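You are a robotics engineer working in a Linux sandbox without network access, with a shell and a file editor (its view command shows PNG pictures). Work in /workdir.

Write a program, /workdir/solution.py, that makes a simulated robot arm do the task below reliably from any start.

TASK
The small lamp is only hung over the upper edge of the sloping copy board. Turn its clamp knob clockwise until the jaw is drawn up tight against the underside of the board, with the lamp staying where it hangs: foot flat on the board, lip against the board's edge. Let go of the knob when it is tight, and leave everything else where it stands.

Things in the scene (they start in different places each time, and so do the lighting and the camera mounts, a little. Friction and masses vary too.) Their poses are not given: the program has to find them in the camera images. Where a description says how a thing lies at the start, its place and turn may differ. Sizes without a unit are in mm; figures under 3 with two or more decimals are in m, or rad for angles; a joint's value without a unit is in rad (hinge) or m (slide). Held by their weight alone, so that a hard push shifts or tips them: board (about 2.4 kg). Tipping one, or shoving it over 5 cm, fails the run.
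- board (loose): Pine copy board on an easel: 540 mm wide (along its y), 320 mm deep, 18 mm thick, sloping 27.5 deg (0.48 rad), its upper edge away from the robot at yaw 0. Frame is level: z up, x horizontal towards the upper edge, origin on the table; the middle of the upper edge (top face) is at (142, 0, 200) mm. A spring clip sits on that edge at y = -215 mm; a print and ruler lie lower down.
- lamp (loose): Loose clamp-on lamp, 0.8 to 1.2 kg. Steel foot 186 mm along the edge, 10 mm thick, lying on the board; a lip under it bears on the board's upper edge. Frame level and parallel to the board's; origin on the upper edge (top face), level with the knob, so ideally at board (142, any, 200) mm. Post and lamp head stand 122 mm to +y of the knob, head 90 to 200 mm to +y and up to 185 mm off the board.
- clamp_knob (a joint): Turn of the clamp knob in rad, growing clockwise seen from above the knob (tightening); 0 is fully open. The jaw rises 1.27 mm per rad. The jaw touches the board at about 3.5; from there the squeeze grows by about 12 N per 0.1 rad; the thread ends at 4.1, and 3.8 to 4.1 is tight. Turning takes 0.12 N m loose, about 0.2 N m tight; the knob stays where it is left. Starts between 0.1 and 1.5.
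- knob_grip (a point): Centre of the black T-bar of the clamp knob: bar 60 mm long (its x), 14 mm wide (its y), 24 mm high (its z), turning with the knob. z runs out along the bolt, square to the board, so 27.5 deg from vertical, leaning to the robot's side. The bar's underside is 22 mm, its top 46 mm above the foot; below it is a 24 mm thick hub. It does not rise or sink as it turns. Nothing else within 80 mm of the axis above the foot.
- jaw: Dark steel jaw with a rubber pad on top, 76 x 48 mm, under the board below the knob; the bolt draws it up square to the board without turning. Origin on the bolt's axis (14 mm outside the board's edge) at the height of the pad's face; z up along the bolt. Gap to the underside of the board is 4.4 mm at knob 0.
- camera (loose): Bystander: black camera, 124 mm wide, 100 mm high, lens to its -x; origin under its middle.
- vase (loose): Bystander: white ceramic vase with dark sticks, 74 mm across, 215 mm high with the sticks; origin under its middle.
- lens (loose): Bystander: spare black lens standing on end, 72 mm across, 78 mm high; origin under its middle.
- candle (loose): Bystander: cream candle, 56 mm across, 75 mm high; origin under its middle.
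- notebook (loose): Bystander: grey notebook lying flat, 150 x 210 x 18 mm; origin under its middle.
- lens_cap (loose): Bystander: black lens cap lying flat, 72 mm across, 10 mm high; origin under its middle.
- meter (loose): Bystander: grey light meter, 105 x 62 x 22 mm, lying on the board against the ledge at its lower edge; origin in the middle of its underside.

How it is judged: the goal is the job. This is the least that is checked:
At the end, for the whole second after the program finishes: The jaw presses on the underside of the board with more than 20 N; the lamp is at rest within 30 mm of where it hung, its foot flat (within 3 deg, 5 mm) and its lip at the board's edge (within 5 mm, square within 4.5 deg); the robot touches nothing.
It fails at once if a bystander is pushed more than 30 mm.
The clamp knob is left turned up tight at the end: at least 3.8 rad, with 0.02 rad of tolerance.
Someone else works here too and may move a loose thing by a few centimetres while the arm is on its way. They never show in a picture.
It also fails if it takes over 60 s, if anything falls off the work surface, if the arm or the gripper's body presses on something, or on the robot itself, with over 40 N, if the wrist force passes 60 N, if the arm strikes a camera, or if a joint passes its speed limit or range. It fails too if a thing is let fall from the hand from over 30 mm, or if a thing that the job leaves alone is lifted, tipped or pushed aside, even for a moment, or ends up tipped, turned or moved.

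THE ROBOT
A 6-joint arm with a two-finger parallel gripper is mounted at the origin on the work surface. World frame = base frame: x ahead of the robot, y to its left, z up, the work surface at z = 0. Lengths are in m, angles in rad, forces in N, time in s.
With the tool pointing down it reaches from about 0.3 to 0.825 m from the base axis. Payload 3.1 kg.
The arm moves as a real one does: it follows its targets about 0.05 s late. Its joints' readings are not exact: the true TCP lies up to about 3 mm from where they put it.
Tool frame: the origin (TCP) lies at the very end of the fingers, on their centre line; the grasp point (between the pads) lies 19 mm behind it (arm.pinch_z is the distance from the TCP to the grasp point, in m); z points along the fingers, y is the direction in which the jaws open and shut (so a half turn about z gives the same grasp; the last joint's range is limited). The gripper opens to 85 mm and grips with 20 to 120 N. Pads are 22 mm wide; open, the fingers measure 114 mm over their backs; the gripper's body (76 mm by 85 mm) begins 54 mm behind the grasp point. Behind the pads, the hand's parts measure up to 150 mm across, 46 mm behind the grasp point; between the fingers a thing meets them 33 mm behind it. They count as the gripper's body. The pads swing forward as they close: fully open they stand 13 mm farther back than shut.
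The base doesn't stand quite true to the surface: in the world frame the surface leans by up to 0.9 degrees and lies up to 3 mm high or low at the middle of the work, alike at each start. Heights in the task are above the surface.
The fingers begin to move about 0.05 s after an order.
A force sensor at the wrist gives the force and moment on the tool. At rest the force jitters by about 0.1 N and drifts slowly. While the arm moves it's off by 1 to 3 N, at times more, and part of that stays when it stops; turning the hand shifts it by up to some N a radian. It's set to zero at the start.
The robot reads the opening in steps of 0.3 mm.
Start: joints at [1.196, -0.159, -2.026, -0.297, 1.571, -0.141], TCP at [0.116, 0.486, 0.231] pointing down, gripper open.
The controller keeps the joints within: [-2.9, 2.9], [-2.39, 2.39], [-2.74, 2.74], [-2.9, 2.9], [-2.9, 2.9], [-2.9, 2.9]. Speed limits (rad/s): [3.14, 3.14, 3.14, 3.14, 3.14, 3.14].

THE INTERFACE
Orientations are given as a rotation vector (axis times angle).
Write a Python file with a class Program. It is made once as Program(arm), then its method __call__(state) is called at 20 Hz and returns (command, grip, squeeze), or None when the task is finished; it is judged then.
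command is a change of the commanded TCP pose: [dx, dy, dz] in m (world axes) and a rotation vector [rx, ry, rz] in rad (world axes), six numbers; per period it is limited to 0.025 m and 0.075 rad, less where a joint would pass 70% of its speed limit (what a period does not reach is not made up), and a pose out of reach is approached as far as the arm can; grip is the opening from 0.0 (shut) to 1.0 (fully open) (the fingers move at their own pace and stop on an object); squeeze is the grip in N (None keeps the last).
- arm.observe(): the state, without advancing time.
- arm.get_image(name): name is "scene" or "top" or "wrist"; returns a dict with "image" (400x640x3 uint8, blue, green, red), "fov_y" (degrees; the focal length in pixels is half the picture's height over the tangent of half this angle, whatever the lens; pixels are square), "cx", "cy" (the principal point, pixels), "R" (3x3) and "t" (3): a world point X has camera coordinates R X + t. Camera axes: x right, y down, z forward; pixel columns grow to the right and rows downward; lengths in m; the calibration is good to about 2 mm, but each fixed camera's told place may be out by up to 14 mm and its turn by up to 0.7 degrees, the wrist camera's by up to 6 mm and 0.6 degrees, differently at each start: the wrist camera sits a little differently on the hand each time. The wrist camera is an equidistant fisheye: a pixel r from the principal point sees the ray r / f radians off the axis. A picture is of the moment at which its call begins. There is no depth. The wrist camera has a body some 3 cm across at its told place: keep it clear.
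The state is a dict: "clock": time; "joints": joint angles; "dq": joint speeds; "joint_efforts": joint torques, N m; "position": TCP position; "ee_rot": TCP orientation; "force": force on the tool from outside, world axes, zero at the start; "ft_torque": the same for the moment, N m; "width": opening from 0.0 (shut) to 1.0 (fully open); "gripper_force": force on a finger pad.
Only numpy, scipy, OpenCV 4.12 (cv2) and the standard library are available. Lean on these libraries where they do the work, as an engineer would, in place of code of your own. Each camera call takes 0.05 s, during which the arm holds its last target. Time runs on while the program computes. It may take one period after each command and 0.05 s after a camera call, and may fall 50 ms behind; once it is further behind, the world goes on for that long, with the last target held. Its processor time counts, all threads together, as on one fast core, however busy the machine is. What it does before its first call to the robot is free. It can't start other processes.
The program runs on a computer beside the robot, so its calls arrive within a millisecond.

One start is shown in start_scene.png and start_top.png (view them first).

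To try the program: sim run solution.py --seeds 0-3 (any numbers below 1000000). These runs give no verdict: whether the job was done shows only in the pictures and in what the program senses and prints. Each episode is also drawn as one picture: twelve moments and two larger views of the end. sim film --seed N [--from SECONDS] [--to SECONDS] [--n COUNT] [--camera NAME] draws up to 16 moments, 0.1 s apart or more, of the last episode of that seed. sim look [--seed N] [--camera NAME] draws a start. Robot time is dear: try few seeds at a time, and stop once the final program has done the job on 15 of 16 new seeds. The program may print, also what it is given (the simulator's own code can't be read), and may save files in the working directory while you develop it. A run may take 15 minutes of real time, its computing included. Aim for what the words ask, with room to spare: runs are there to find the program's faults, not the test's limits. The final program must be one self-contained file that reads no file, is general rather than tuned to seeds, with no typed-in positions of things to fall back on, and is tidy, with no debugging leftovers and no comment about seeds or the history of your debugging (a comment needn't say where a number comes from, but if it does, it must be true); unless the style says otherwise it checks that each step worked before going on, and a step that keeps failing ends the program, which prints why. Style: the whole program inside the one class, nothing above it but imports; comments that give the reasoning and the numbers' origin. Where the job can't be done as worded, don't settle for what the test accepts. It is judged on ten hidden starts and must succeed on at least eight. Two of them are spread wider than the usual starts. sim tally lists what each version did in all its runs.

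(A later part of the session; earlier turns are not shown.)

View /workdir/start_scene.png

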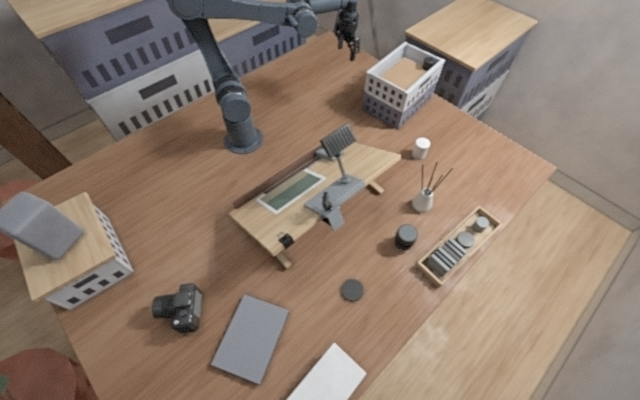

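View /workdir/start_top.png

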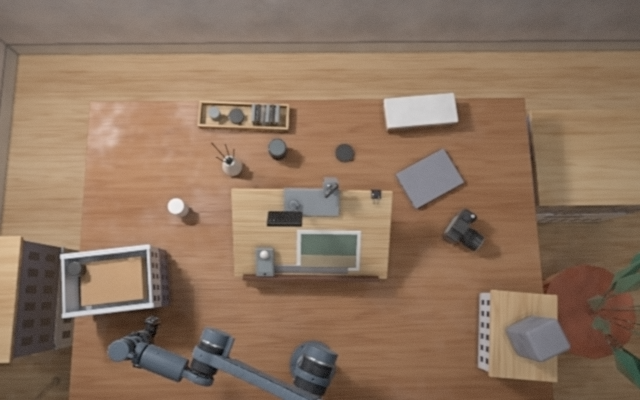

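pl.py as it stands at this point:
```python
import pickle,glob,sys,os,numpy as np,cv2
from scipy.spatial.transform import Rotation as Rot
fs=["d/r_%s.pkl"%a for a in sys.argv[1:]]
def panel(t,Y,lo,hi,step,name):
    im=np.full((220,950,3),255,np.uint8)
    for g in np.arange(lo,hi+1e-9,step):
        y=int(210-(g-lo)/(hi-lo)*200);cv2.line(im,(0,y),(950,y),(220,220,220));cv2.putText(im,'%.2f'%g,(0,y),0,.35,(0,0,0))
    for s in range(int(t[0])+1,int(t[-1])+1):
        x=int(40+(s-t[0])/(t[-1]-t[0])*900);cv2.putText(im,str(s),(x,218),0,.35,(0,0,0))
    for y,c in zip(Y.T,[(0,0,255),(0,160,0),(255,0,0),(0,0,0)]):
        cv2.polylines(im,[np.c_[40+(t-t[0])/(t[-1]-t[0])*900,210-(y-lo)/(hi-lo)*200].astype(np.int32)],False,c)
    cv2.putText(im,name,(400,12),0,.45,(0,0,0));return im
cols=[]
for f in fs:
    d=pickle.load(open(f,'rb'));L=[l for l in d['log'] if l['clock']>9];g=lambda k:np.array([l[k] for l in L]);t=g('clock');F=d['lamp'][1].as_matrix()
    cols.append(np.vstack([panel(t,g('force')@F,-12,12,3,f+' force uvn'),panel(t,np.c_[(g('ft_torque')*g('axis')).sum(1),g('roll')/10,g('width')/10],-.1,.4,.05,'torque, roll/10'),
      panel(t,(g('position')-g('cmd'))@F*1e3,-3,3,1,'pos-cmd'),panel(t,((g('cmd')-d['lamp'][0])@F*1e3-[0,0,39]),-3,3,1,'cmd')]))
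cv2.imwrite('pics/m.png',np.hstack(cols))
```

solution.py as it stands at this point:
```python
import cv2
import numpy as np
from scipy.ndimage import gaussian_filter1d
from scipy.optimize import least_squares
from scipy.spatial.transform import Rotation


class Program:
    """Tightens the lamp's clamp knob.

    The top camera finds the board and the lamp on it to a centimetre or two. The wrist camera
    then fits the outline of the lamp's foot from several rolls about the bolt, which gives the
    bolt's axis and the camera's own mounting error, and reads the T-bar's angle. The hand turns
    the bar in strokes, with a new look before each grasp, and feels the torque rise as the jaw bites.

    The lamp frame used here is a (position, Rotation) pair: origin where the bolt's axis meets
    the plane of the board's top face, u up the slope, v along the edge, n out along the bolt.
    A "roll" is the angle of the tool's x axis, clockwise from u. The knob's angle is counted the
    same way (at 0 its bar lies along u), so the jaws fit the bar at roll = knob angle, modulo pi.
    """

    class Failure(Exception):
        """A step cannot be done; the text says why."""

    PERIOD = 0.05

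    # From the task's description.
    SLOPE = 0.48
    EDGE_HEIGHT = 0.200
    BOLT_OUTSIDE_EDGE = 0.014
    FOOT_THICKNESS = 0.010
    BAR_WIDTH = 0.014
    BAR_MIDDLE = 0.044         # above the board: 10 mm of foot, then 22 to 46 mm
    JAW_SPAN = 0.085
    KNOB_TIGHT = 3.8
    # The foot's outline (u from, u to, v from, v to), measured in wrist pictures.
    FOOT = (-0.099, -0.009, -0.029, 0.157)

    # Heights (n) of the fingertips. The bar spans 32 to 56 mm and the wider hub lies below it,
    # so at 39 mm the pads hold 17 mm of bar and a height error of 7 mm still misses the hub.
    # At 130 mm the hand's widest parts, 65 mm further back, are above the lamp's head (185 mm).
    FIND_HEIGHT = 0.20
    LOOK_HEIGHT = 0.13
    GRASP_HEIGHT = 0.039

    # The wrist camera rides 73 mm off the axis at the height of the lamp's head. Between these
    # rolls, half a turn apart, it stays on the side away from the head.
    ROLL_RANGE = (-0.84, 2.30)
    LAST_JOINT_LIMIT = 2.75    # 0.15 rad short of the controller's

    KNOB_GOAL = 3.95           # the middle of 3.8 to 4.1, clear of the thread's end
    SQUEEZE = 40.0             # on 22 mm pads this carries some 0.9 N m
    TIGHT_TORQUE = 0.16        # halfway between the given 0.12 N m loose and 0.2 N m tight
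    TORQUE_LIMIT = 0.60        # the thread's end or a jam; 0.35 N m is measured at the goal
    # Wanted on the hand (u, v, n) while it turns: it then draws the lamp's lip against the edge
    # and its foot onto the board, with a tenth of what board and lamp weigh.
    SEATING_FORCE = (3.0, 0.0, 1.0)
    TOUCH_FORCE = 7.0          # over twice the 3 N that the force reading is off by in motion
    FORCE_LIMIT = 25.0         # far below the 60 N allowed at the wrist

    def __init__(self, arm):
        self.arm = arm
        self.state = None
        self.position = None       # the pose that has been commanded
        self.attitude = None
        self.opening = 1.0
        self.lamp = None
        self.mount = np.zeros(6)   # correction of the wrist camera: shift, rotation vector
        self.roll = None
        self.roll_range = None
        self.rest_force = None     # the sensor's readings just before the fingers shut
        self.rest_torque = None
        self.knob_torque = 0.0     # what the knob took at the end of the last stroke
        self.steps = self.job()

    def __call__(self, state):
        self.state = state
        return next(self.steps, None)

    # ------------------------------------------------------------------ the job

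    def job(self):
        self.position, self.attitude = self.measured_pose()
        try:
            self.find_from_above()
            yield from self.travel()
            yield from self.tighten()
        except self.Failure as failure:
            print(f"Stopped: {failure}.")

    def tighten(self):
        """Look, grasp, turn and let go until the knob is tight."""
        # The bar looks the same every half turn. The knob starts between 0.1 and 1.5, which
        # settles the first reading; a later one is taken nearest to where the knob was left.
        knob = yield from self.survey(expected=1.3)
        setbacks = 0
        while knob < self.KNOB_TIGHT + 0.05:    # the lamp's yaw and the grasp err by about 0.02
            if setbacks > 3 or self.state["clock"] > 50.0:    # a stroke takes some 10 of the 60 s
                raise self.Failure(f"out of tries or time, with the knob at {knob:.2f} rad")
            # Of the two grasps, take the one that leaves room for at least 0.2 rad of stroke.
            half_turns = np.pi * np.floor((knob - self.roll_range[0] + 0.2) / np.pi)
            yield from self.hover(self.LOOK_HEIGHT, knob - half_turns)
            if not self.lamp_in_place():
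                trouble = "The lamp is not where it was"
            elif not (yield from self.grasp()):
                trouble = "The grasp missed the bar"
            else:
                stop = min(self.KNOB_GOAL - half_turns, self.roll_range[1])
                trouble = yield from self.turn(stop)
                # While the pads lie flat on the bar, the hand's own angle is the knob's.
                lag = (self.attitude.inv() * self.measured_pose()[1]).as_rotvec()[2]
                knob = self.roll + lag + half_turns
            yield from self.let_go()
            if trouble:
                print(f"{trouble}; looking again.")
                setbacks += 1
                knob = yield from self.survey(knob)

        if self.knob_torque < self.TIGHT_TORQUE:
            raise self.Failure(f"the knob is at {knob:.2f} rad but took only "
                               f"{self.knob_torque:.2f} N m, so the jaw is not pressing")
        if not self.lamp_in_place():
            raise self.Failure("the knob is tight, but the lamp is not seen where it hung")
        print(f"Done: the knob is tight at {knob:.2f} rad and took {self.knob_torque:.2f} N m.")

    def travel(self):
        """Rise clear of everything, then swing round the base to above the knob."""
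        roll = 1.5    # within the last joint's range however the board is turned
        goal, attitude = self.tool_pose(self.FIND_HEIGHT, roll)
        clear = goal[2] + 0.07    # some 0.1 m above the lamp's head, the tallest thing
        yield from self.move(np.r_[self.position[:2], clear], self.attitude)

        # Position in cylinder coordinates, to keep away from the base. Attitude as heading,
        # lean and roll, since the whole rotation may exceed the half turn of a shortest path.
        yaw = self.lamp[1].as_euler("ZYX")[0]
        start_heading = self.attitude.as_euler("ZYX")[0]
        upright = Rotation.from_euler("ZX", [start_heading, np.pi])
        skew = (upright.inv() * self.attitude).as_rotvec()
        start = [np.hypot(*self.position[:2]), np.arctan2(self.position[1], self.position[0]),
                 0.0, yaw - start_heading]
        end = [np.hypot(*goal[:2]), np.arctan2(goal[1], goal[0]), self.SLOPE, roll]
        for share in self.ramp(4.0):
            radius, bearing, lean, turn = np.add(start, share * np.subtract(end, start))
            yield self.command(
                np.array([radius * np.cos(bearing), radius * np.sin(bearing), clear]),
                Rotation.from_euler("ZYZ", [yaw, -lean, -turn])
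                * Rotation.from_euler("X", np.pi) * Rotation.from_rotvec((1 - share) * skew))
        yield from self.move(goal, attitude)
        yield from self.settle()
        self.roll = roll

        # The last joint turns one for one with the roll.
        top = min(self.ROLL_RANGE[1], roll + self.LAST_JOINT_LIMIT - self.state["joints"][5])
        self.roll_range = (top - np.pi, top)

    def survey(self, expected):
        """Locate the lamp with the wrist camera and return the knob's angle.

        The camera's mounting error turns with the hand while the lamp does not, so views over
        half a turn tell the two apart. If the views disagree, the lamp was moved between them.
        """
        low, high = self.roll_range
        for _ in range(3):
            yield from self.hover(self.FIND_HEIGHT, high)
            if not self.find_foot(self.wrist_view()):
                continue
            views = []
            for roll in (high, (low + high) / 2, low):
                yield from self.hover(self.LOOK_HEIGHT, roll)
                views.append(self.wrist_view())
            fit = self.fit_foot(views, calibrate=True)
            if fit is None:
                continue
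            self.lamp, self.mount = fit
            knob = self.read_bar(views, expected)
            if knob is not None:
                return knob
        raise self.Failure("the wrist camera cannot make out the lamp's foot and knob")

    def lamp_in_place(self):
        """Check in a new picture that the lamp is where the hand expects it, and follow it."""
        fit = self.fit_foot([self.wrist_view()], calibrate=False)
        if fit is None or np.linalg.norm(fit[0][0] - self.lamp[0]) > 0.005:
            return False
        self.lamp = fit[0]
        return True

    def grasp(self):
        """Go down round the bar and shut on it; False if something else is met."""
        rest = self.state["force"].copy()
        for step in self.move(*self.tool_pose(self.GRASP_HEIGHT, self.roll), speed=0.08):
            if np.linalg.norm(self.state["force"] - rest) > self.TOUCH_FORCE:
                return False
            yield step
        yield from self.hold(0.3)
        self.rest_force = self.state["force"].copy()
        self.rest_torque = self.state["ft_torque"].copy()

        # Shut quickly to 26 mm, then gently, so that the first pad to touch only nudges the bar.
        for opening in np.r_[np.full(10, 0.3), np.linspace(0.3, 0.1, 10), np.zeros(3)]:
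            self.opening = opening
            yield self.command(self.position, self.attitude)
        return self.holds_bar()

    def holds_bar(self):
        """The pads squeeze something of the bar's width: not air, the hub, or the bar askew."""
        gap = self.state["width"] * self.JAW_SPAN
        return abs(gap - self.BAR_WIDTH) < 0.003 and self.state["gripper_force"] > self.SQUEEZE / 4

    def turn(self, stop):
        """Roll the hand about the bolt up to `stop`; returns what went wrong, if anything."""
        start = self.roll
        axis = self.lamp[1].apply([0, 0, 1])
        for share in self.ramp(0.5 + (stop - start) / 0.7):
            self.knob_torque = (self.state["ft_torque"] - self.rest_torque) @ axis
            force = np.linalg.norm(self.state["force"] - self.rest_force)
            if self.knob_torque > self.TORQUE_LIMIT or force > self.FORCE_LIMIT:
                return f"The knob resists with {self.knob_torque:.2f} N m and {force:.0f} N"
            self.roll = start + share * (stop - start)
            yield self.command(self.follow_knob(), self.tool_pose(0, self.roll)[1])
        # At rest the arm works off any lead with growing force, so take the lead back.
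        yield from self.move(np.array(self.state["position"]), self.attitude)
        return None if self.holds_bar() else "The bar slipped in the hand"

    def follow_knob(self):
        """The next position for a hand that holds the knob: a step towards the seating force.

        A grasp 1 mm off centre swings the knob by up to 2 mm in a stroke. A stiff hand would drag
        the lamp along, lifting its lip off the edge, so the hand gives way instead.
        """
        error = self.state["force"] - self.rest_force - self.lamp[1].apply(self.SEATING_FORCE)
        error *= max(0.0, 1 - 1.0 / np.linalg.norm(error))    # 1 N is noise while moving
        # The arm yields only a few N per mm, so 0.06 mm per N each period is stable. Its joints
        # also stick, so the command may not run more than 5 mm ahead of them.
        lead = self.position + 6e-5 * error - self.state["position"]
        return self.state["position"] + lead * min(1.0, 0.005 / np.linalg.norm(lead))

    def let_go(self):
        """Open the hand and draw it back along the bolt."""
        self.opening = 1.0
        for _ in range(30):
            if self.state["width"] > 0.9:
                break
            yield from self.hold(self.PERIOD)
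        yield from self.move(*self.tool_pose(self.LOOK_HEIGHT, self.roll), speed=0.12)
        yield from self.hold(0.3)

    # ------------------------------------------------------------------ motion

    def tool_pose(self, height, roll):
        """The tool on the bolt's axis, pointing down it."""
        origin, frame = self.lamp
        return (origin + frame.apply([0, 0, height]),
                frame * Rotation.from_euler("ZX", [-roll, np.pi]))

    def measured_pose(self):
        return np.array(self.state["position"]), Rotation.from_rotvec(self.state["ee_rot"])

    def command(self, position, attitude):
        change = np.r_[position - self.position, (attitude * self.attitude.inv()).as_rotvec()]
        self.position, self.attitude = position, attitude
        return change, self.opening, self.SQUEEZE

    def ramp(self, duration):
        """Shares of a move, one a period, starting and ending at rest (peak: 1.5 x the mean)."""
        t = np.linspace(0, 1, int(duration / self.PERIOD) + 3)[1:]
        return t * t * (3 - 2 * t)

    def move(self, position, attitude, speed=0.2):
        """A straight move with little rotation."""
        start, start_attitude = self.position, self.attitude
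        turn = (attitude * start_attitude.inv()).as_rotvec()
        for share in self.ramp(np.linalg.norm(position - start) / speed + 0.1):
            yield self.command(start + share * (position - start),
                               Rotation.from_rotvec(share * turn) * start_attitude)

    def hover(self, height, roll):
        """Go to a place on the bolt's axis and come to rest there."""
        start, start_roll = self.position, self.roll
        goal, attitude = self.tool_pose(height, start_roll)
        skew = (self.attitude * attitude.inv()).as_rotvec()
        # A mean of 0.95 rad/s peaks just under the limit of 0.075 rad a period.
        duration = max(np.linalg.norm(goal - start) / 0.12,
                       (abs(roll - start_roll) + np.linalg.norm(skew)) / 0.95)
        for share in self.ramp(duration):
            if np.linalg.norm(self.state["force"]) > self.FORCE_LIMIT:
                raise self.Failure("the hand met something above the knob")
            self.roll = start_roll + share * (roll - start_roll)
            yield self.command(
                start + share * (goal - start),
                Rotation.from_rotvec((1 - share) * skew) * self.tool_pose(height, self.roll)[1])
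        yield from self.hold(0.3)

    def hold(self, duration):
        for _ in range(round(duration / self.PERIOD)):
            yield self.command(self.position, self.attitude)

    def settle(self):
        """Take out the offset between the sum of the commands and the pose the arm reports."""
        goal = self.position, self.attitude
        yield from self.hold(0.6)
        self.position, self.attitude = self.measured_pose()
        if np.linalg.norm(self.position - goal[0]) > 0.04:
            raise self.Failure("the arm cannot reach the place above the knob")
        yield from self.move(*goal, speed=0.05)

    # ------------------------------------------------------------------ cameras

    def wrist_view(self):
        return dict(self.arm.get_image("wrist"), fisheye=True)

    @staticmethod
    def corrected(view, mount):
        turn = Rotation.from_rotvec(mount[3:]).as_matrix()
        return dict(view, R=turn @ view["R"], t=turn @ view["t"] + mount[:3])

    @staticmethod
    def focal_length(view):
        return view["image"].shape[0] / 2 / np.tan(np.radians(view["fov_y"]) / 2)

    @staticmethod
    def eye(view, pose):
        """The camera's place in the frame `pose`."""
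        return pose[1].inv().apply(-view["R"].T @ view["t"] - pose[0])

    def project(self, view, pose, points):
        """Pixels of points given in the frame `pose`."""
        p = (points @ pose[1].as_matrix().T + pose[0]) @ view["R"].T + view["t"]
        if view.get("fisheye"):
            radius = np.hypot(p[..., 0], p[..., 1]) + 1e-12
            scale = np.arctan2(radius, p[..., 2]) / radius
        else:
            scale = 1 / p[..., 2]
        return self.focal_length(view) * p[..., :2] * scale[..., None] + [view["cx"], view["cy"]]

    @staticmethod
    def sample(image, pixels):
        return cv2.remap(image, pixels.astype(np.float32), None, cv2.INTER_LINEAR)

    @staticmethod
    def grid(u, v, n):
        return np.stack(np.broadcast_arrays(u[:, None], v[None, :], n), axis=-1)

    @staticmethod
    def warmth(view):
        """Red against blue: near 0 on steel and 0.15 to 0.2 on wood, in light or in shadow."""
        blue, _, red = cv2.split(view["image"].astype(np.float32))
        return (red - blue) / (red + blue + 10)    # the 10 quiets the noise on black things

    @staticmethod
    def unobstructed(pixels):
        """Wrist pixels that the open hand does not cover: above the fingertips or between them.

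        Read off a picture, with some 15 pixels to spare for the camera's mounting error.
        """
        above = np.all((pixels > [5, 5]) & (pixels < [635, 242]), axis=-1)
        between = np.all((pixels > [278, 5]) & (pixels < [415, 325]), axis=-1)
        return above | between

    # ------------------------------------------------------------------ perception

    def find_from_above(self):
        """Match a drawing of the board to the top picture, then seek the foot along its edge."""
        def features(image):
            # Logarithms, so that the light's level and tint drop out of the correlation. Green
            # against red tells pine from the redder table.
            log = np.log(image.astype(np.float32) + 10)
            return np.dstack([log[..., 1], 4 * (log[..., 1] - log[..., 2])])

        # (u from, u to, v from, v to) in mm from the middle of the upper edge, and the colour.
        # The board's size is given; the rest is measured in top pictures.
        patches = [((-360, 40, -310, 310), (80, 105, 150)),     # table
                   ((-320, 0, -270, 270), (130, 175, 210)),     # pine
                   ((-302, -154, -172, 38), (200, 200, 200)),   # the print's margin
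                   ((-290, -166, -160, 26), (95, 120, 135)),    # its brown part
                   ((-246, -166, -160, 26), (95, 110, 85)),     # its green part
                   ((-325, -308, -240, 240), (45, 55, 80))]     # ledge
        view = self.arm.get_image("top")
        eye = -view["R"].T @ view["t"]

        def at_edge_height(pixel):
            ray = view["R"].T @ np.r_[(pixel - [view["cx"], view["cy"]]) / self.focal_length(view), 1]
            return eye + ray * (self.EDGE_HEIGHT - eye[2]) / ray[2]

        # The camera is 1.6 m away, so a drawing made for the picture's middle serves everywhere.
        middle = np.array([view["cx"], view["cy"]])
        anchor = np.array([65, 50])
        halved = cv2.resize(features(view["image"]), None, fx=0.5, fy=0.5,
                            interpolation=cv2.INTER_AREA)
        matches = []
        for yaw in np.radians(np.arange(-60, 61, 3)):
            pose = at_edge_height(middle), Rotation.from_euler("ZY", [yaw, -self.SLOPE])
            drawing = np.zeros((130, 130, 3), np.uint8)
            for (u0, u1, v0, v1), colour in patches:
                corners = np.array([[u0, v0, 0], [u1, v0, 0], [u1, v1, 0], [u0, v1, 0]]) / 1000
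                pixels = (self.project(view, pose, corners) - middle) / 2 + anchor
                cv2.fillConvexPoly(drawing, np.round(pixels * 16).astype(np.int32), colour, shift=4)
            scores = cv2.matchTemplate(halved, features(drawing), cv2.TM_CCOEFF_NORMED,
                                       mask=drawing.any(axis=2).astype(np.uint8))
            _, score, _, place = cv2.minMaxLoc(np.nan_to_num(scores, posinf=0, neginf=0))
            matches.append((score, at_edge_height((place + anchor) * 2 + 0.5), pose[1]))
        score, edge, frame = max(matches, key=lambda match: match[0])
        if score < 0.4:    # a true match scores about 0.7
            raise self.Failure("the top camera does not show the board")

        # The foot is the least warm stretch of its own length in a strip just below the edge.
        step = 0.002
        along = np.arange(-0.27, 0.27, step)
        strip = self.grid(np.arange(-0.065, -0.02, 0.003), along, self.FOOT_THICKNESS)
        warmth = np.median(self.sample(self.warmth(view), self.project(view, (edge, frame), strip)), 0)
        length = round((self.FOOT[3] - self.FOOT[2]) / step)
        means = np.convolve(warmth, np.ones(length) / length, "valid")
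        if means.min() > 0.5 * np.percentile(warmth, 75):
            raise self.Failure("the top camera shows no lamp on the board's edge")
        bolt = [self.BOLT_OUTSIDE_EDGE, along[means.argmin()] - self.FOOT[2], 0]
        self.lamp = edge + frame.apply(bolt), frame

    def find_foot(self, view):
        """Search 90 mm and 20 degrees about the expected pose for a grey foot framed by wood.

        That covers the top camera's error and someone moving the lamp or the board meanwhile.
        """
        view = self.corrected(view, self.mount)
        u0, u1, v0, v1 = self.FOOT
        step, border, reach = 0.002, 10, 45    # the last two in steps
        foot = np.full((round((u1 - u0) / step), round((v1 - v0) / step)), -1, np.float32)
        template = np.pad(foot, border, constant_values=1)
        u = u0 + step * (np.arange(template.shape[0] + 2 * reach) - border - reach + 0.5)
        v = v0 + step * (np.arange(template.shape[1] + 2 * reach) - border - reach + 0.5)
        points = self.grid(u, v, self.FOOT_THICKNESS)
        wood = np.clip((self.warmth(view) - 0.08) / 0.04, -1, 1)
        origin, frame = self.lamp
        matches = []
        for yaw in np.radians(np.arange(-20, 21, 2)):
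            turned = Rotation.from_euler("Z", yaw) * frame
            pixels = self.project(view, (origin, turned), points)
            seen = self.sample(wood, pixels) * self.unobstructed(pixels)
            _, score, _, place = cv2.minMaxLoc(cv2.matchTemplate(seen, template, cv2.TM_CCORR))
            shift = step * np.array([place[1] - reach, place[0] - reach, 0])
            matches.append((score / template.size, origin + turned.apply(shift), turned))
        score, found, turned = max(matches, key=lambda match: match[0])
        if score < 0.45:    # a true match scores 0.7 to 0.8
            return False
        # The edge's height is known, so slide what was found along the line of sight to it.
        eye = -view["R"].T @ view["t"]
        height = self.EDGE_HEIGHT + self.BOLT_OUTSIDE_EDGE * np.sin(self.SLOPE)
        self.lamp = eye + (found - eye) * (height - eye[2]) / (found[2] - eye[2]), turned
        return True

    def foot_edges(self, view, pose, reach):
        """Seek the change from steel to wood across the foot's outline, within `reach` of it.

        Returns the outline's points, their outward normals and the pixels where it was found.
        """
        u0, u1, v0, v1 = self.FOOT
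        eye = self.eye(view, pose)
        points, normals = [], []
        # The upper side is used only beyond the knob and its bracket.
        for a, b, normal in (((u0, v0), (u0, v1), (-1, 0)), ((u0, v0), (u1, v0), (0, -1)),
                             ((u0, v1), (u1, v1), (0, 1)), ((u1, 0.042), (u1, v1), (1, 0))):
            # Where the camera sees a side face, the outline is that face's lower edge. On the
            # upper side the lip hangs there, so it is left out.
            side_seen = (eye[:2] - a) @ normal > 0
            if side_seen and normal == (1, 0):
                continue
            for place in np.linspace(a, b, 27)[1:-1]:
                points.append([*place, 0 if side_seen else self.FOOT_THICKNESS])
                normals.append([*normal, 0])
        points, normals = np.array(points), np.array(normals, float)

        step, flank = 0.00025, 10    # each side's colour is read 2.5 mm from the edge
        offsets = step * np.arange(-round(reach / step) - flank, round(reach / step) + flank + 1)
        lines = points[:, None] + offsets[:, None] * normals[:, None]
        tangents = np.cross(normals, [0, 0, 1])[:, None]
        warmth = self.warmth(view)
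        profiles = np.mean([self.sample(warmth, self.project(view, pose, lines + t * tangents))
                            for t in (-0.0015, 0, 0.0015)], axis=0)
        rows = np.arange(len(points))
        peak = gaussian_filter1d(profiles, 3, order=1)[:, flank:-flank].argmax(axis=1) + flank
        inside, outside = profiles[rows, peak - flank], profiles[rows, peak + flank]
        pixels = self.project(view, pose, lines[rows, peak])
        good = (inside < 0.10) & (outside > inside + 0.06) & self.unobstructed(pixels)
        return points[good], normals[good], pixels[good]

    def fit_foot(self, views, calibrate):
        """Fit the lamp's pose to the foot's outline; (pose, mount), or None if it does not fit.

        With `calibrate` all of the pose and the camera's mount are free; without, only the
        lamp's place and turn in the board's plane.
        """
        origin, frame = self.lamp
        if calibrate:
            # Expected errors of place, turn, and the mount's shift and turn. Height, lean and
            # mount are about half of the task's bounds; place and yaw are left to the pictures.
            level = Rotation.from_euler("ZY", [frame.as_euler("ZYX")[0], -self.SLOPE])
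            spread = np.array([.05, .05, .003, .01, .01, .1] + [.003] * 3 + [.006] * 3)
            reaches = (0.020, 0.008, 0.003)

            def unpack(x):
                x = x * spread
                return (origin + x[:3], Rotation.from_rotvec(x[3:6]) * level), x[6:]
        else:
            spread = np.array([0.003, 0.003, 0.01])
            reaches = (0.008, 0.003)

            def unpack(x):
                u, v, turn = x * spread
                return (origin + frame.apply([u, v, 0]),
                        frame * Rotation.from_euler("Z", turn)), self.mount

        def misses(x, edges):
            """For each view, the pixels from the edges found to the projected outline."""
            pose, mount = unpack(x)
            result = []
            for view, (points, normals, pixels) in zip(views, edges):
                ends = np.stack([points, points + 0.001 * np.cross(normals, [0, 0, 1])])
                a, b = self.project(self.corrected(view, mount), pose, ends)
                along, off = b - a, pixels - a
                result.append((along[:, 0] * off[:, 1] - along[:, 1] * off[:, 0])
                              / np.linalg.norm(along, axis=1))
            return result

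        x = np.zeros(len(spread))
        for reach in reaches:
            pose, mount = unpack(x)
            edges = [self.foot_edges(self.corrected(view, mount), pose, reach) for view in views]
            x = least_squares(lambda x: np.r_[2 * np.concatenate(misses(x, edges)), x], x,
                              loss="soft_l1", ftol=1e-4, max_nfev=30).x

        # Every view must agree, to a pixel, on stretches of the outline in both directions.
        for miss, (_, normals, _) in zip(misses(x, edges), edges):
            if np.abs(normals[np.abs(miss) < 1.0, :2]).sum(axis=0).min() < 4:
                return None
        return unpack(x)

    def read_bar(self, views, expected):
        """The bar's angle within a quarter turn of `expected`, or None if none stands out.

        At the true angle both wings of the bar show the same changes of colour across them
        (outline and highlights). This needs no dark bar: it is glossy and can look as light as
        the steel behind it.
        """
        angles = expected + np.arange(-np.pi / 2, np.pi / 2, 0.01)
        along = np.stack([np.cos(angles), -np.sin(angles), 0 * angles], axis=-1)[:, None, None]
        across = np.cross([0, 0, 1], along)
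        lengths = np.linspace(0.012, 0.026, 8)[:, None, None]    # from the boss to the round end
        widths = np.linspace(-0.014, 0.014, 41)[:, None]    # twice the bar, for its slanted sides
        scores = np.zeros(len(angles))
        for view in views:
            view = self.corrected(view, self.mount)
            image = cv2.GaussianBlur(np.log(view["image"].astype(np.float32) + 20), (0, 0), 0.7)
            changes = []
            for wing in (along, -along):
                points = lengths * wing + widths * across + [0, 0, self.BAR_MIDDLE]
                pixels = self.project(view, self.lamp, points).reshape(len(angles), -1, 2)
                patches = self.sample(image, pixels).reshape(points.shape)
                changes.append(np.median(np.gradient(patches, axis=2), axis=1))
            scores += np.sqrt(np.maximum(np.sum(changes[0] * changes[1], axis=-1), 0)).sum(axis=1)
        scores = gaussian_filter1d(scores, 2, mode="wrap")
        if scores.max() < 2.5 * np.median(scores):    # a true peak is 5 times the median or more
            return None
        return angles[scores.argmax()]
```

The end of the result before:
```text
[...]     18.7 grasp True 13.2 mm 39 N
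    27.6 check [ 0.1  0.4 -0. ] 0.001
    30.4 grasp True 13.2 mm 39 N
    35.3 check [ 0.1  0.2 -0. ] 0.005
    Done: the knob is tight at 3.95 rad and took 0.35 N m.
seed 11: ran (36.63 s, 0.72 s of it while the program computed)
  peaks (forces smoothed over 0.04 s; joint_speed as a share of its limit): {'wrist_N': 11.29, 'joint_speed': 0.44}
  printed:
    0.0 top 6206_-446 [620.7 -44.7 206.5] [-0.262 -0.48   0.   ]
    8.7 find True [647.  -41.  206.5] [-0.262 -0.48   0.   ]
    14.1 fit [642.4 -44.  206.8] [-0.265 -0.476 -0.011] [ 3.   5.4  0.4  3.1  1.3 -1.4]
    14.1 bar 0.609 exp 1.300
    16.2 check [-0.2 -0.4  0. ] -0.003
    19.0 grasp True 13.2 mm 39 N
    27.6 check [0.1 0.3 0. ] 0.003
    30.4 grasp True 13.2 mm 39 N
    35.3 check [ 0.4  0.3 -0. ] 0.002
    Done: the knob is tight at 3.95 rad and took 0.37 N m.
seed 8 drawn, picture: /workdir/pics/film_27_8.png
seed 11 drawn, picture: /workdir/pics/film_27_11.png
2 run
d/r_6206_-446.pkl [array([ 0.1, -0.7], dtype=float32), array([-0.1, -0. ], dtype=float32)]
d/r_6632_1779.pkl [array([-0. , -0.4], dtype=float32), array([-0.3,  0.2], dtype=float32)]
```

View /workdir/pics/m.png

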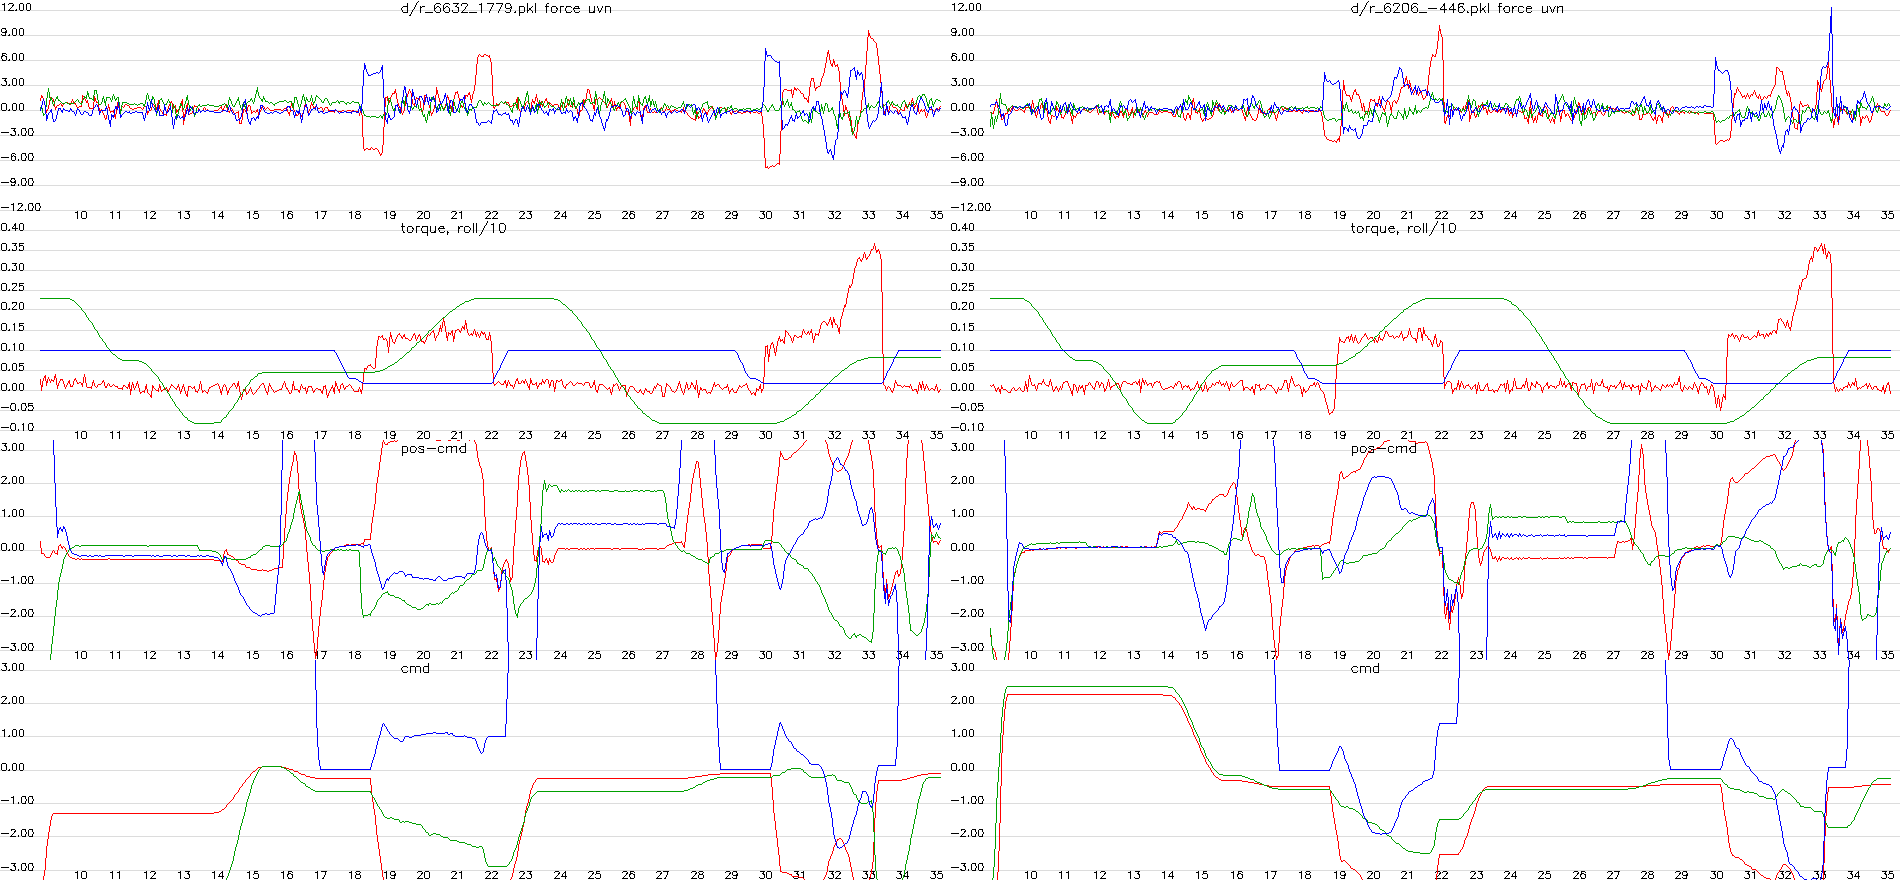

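```bash
cd /workdir; python3 - <<'E'
s=open('solution.py').read()
def rep(a,b):
    global s
    assert s.count(a)==1,a
    s=s.replace(a,b)
rep('''            yield self.command(self.follow_knob(), self.tool_pose(0, self.roll)[1])
        # At rest the arm works off any lead with growing force, so take the lead back.
        yield from self.move(np.array(self.state["position"]), self.attitude)
''','''            # The joints stick, so the command must lead the hand by some mm to pull at all. As
            # the arm comes to rest it works off any lead with growing force, so the lead fades.
            max_lead = np.interp(share, [0.8, 0.97], [0.005, 0.0005])
            yield self.command(self.follow_knob(max_lead), self.tool_pose(0, self.roll)[1])
        yield from self.hold(0.1)
''')
rep("def follow_knob(self):","def follow_knob(self, max_lead):")
rep('''        # The arm yields only a few N per mm, so 0.06 mm per N each period is stable. Its joints
        # also stick, so the command may not run more than 5 mm ahead of them.
''','''        # The arm is soft, a few N per mm, so 0.06 mm per N each period is stable.
''')
rep("lead * min(1.0, 0.005 / np.linalg.norm(lead))","lead * max_lead / max(max_lead, np.linalg.norm(lead))")
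rep('''        self.rest_force = self.state["force"].copy()
''','''        if self.read_bar([self.wrist_view()], self.roll) is None:    # moved on the way down
            return False
        self.rest_force = self.state["force"].copy()
''')
rep("False if something else is met.","False if it is not there or something else is met.")
rep('''        if not self.lamp_in_place():
            raise self.Failure("the knob is tight, but the lamp is not seen where it hung")
        print(f"Done: the knob is tight at {knob:.2f} rad and took {self.knob_torque:.2f} N m.")
''','''        if not self.lamp_in_place():
            raise self.Failure("the knob is tight, but the lamp is not seen where it hung")
        print(f"Done: the knob is tight at {knob:.2f} rad and took {self.knob_torque:.2f} N m; the "
              f"lamp is {1000 * np.linalg.norm(self.lamp[0] - hung):.1f} mm from where it hung.")
''')
rep('''        setbacks = 0
''','''        hung = self.lamp[0]
        setbacks = 0
''')
open('solution.py','w').write(s)
E
sh mk.sh; sed -i 's/^        if scores.max() < 2.5/        print("   peak %.1f"%(scores.max()\/np.median(scores)))\n&/' dev.py; sim run dev.py --seeds 1,6,14,15;python3 pl.py 6938_1088 6792_-548
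```

View /workdir/pics/m.png

```text
seed 1: ran (36.29 s, 0.69 s of it while the program computed)
  peaks (forces smoothed over 0.04 s; joint_speed as a share of its limit): {'wrist_N': 7.15, 'joint_speed': 0.44}
  printed:
    0.0 top 6938_1088 [693.9 108.8 206.5] [ 0.262 -0.48  -0.   ]
    8.7 find True [709.7  86.7 206.5] [ 0.262 -0.48  -0.   ]
    14.0 fit [703.7  85.6 206.7] [ 0.258 -0.46   0.021] [-4.5  6.8  0.6 12.7  2.1  3.6]
       peak 5.5
    14.0 bar 1.159 exp 1.300
    16.7 check [ 0.6  0.8 -0. ] 0.007
       peak 6.7
    18.3 bar 1.168 exp 1.159
    19.5 grasp True 13.2 mm 39 N
    27.3 check [-1.1 -1.   0. ] -0.010
       peak 5.9
    28.9 bar -0.864 exp -0.843
    30.1 grasp True 13.2 mm 39 N
    34.9 check [1.2 0.9 0. ] 0.010
    Done: the knob is tight at 3.95 rad and took 0.34 N m; the lamp is 1.0 mm from where it hung.
seed 6: ran (36.53 s, 0.73 s of it while the program computed)
  peaks (forces smoothed over 0.04 s; joint_speed as a share of its limit): {'wrist_N': 7.79, 'joint_speed': 0.44}
  printed:
    0.0 top 6792_-548 [679.2 -54.8 206.5] [-0.052 -0.48   0.   ]
    8.7 find True [679.7 -48.9 206.5] [-0.087 -0.48   0.   ]
    13.9 fit [682.2 -48.5 209.2] [-0.063 -0.485 -0.009] [  9.2  -0.9  -2.6  -6.9 -24.8  -4.8]
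       peak 6.7
    13.9 bar 0.179 exp 1.300
    15.6 check [-0.2 -0.1 -0. ] -0.005
       peak 8.6
    17.2 bar 0.158 exp 0.179
    18.4 grasp True 12.9 mm 39 N
    27.5 check [ 0.1 -0.1  0. ] 0.001
       peak 7.0
    29.2 bar -0.854 exp -0.843
    30.4 grasp True 12.9 mm 40 N
    35.2 check [ 0.2  0.4 -0. ] 0.004
    Done: the knob is tight at 3.95 rad and took 0.35 N m; the lamp is 0.2 mm from where it hung.
seed 14: ran (36.28 s, 0.73 s of it while the program computed)
  peaks (forces smoothed over 0.04 s; joint_speed as a share of its limit): {'wrist_N': 8.97, 'joint_speed': 0.44}
  printed:
    0.0 top 6754_-373 [675.4 -37.3 206.5] [ 0.209 -0.48   0.   ]
    8.7 find True [677.9 -49.  206.5] [ 0.209 -0.48   0.   ]
    13.9 fit [676.8 -51.4 208. ] [ 0.199 -0.469  0.008] [ 2.3  4.1 -0.5  6.5 -4.4 -0.3]
       peak 5.1
    13.9 bar 1.139 exp 1.300
    16.6 check [ 0.3  0.2 -0. ] -0.000
       peak 6.8
    18.3 bar 1.138 exp 1.139
    19.5 grasp True 13.2 mm 39 N
    27.3 check [-0.4 -0.3 -0. ] -0.000
       peak 6.7
    28.9 bar -0.858 exp -0.847
    30.1 grasp True 12.9 mm 40 N
    34.9 check [ 0.9 -0.3  0. ] 0.001
    Done: the knob is tight at 3.95 rad and took 0.34 N m; the lamp is 0.8 mm from where it hung.
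seed 15: ran (36.28 s, 0.72 s of it while the program computed)
  peaks (forces smoothed over 0.04 s; joint_speed as a share of its limit): {'wrist_N': 7.11, 'joint_speed': 0.44}
  printed:
    0.0 top 5842_579 [584.2  58.  206.5] [-0.262 -0.48   0.   ]
    8.7 find True [590.   42.6 206.5] [-0.262 -0.48   0.   ]
    13.9 fit [583.8  48.4 209.2] [-0.253 -0.461  0.012] [-4.4  0.8 -2.  -0.5 -3.7  1.6]
       peak 5.4
    13.9 bar 1.189 exp 1.300
    16.7 check [0.4 0.4 0. ] 0.001
       peak 8.1
    18.4 bar 1.188 exp 1.189
    19.6 grasp True 13.2 mm 40 N
    27.3 check [-0.4 -0.4 -0. ] -0.002
       peak 7.4
    28.9 bar -0.844 exp -0.843
    30.1 grasp True 13.2 mm 39 N
    34.9 check [0.4 0.  0. ] -0.002
    Done: the knob is tight at 3.95 rad and took 0.34 N m; the lamp is 0.4 mm from where it hung.
seed 1 drawn, picture: /workdir/pics/film_31_1.png
seed 6 drawn, picture: /workdir/pics/film_31_6.png
seed 14 drawn, picture: /workdir/pics/film_31_14.png
seed 15 drawn, picture: /workdir/pics/film_31_15.png
4 run
```

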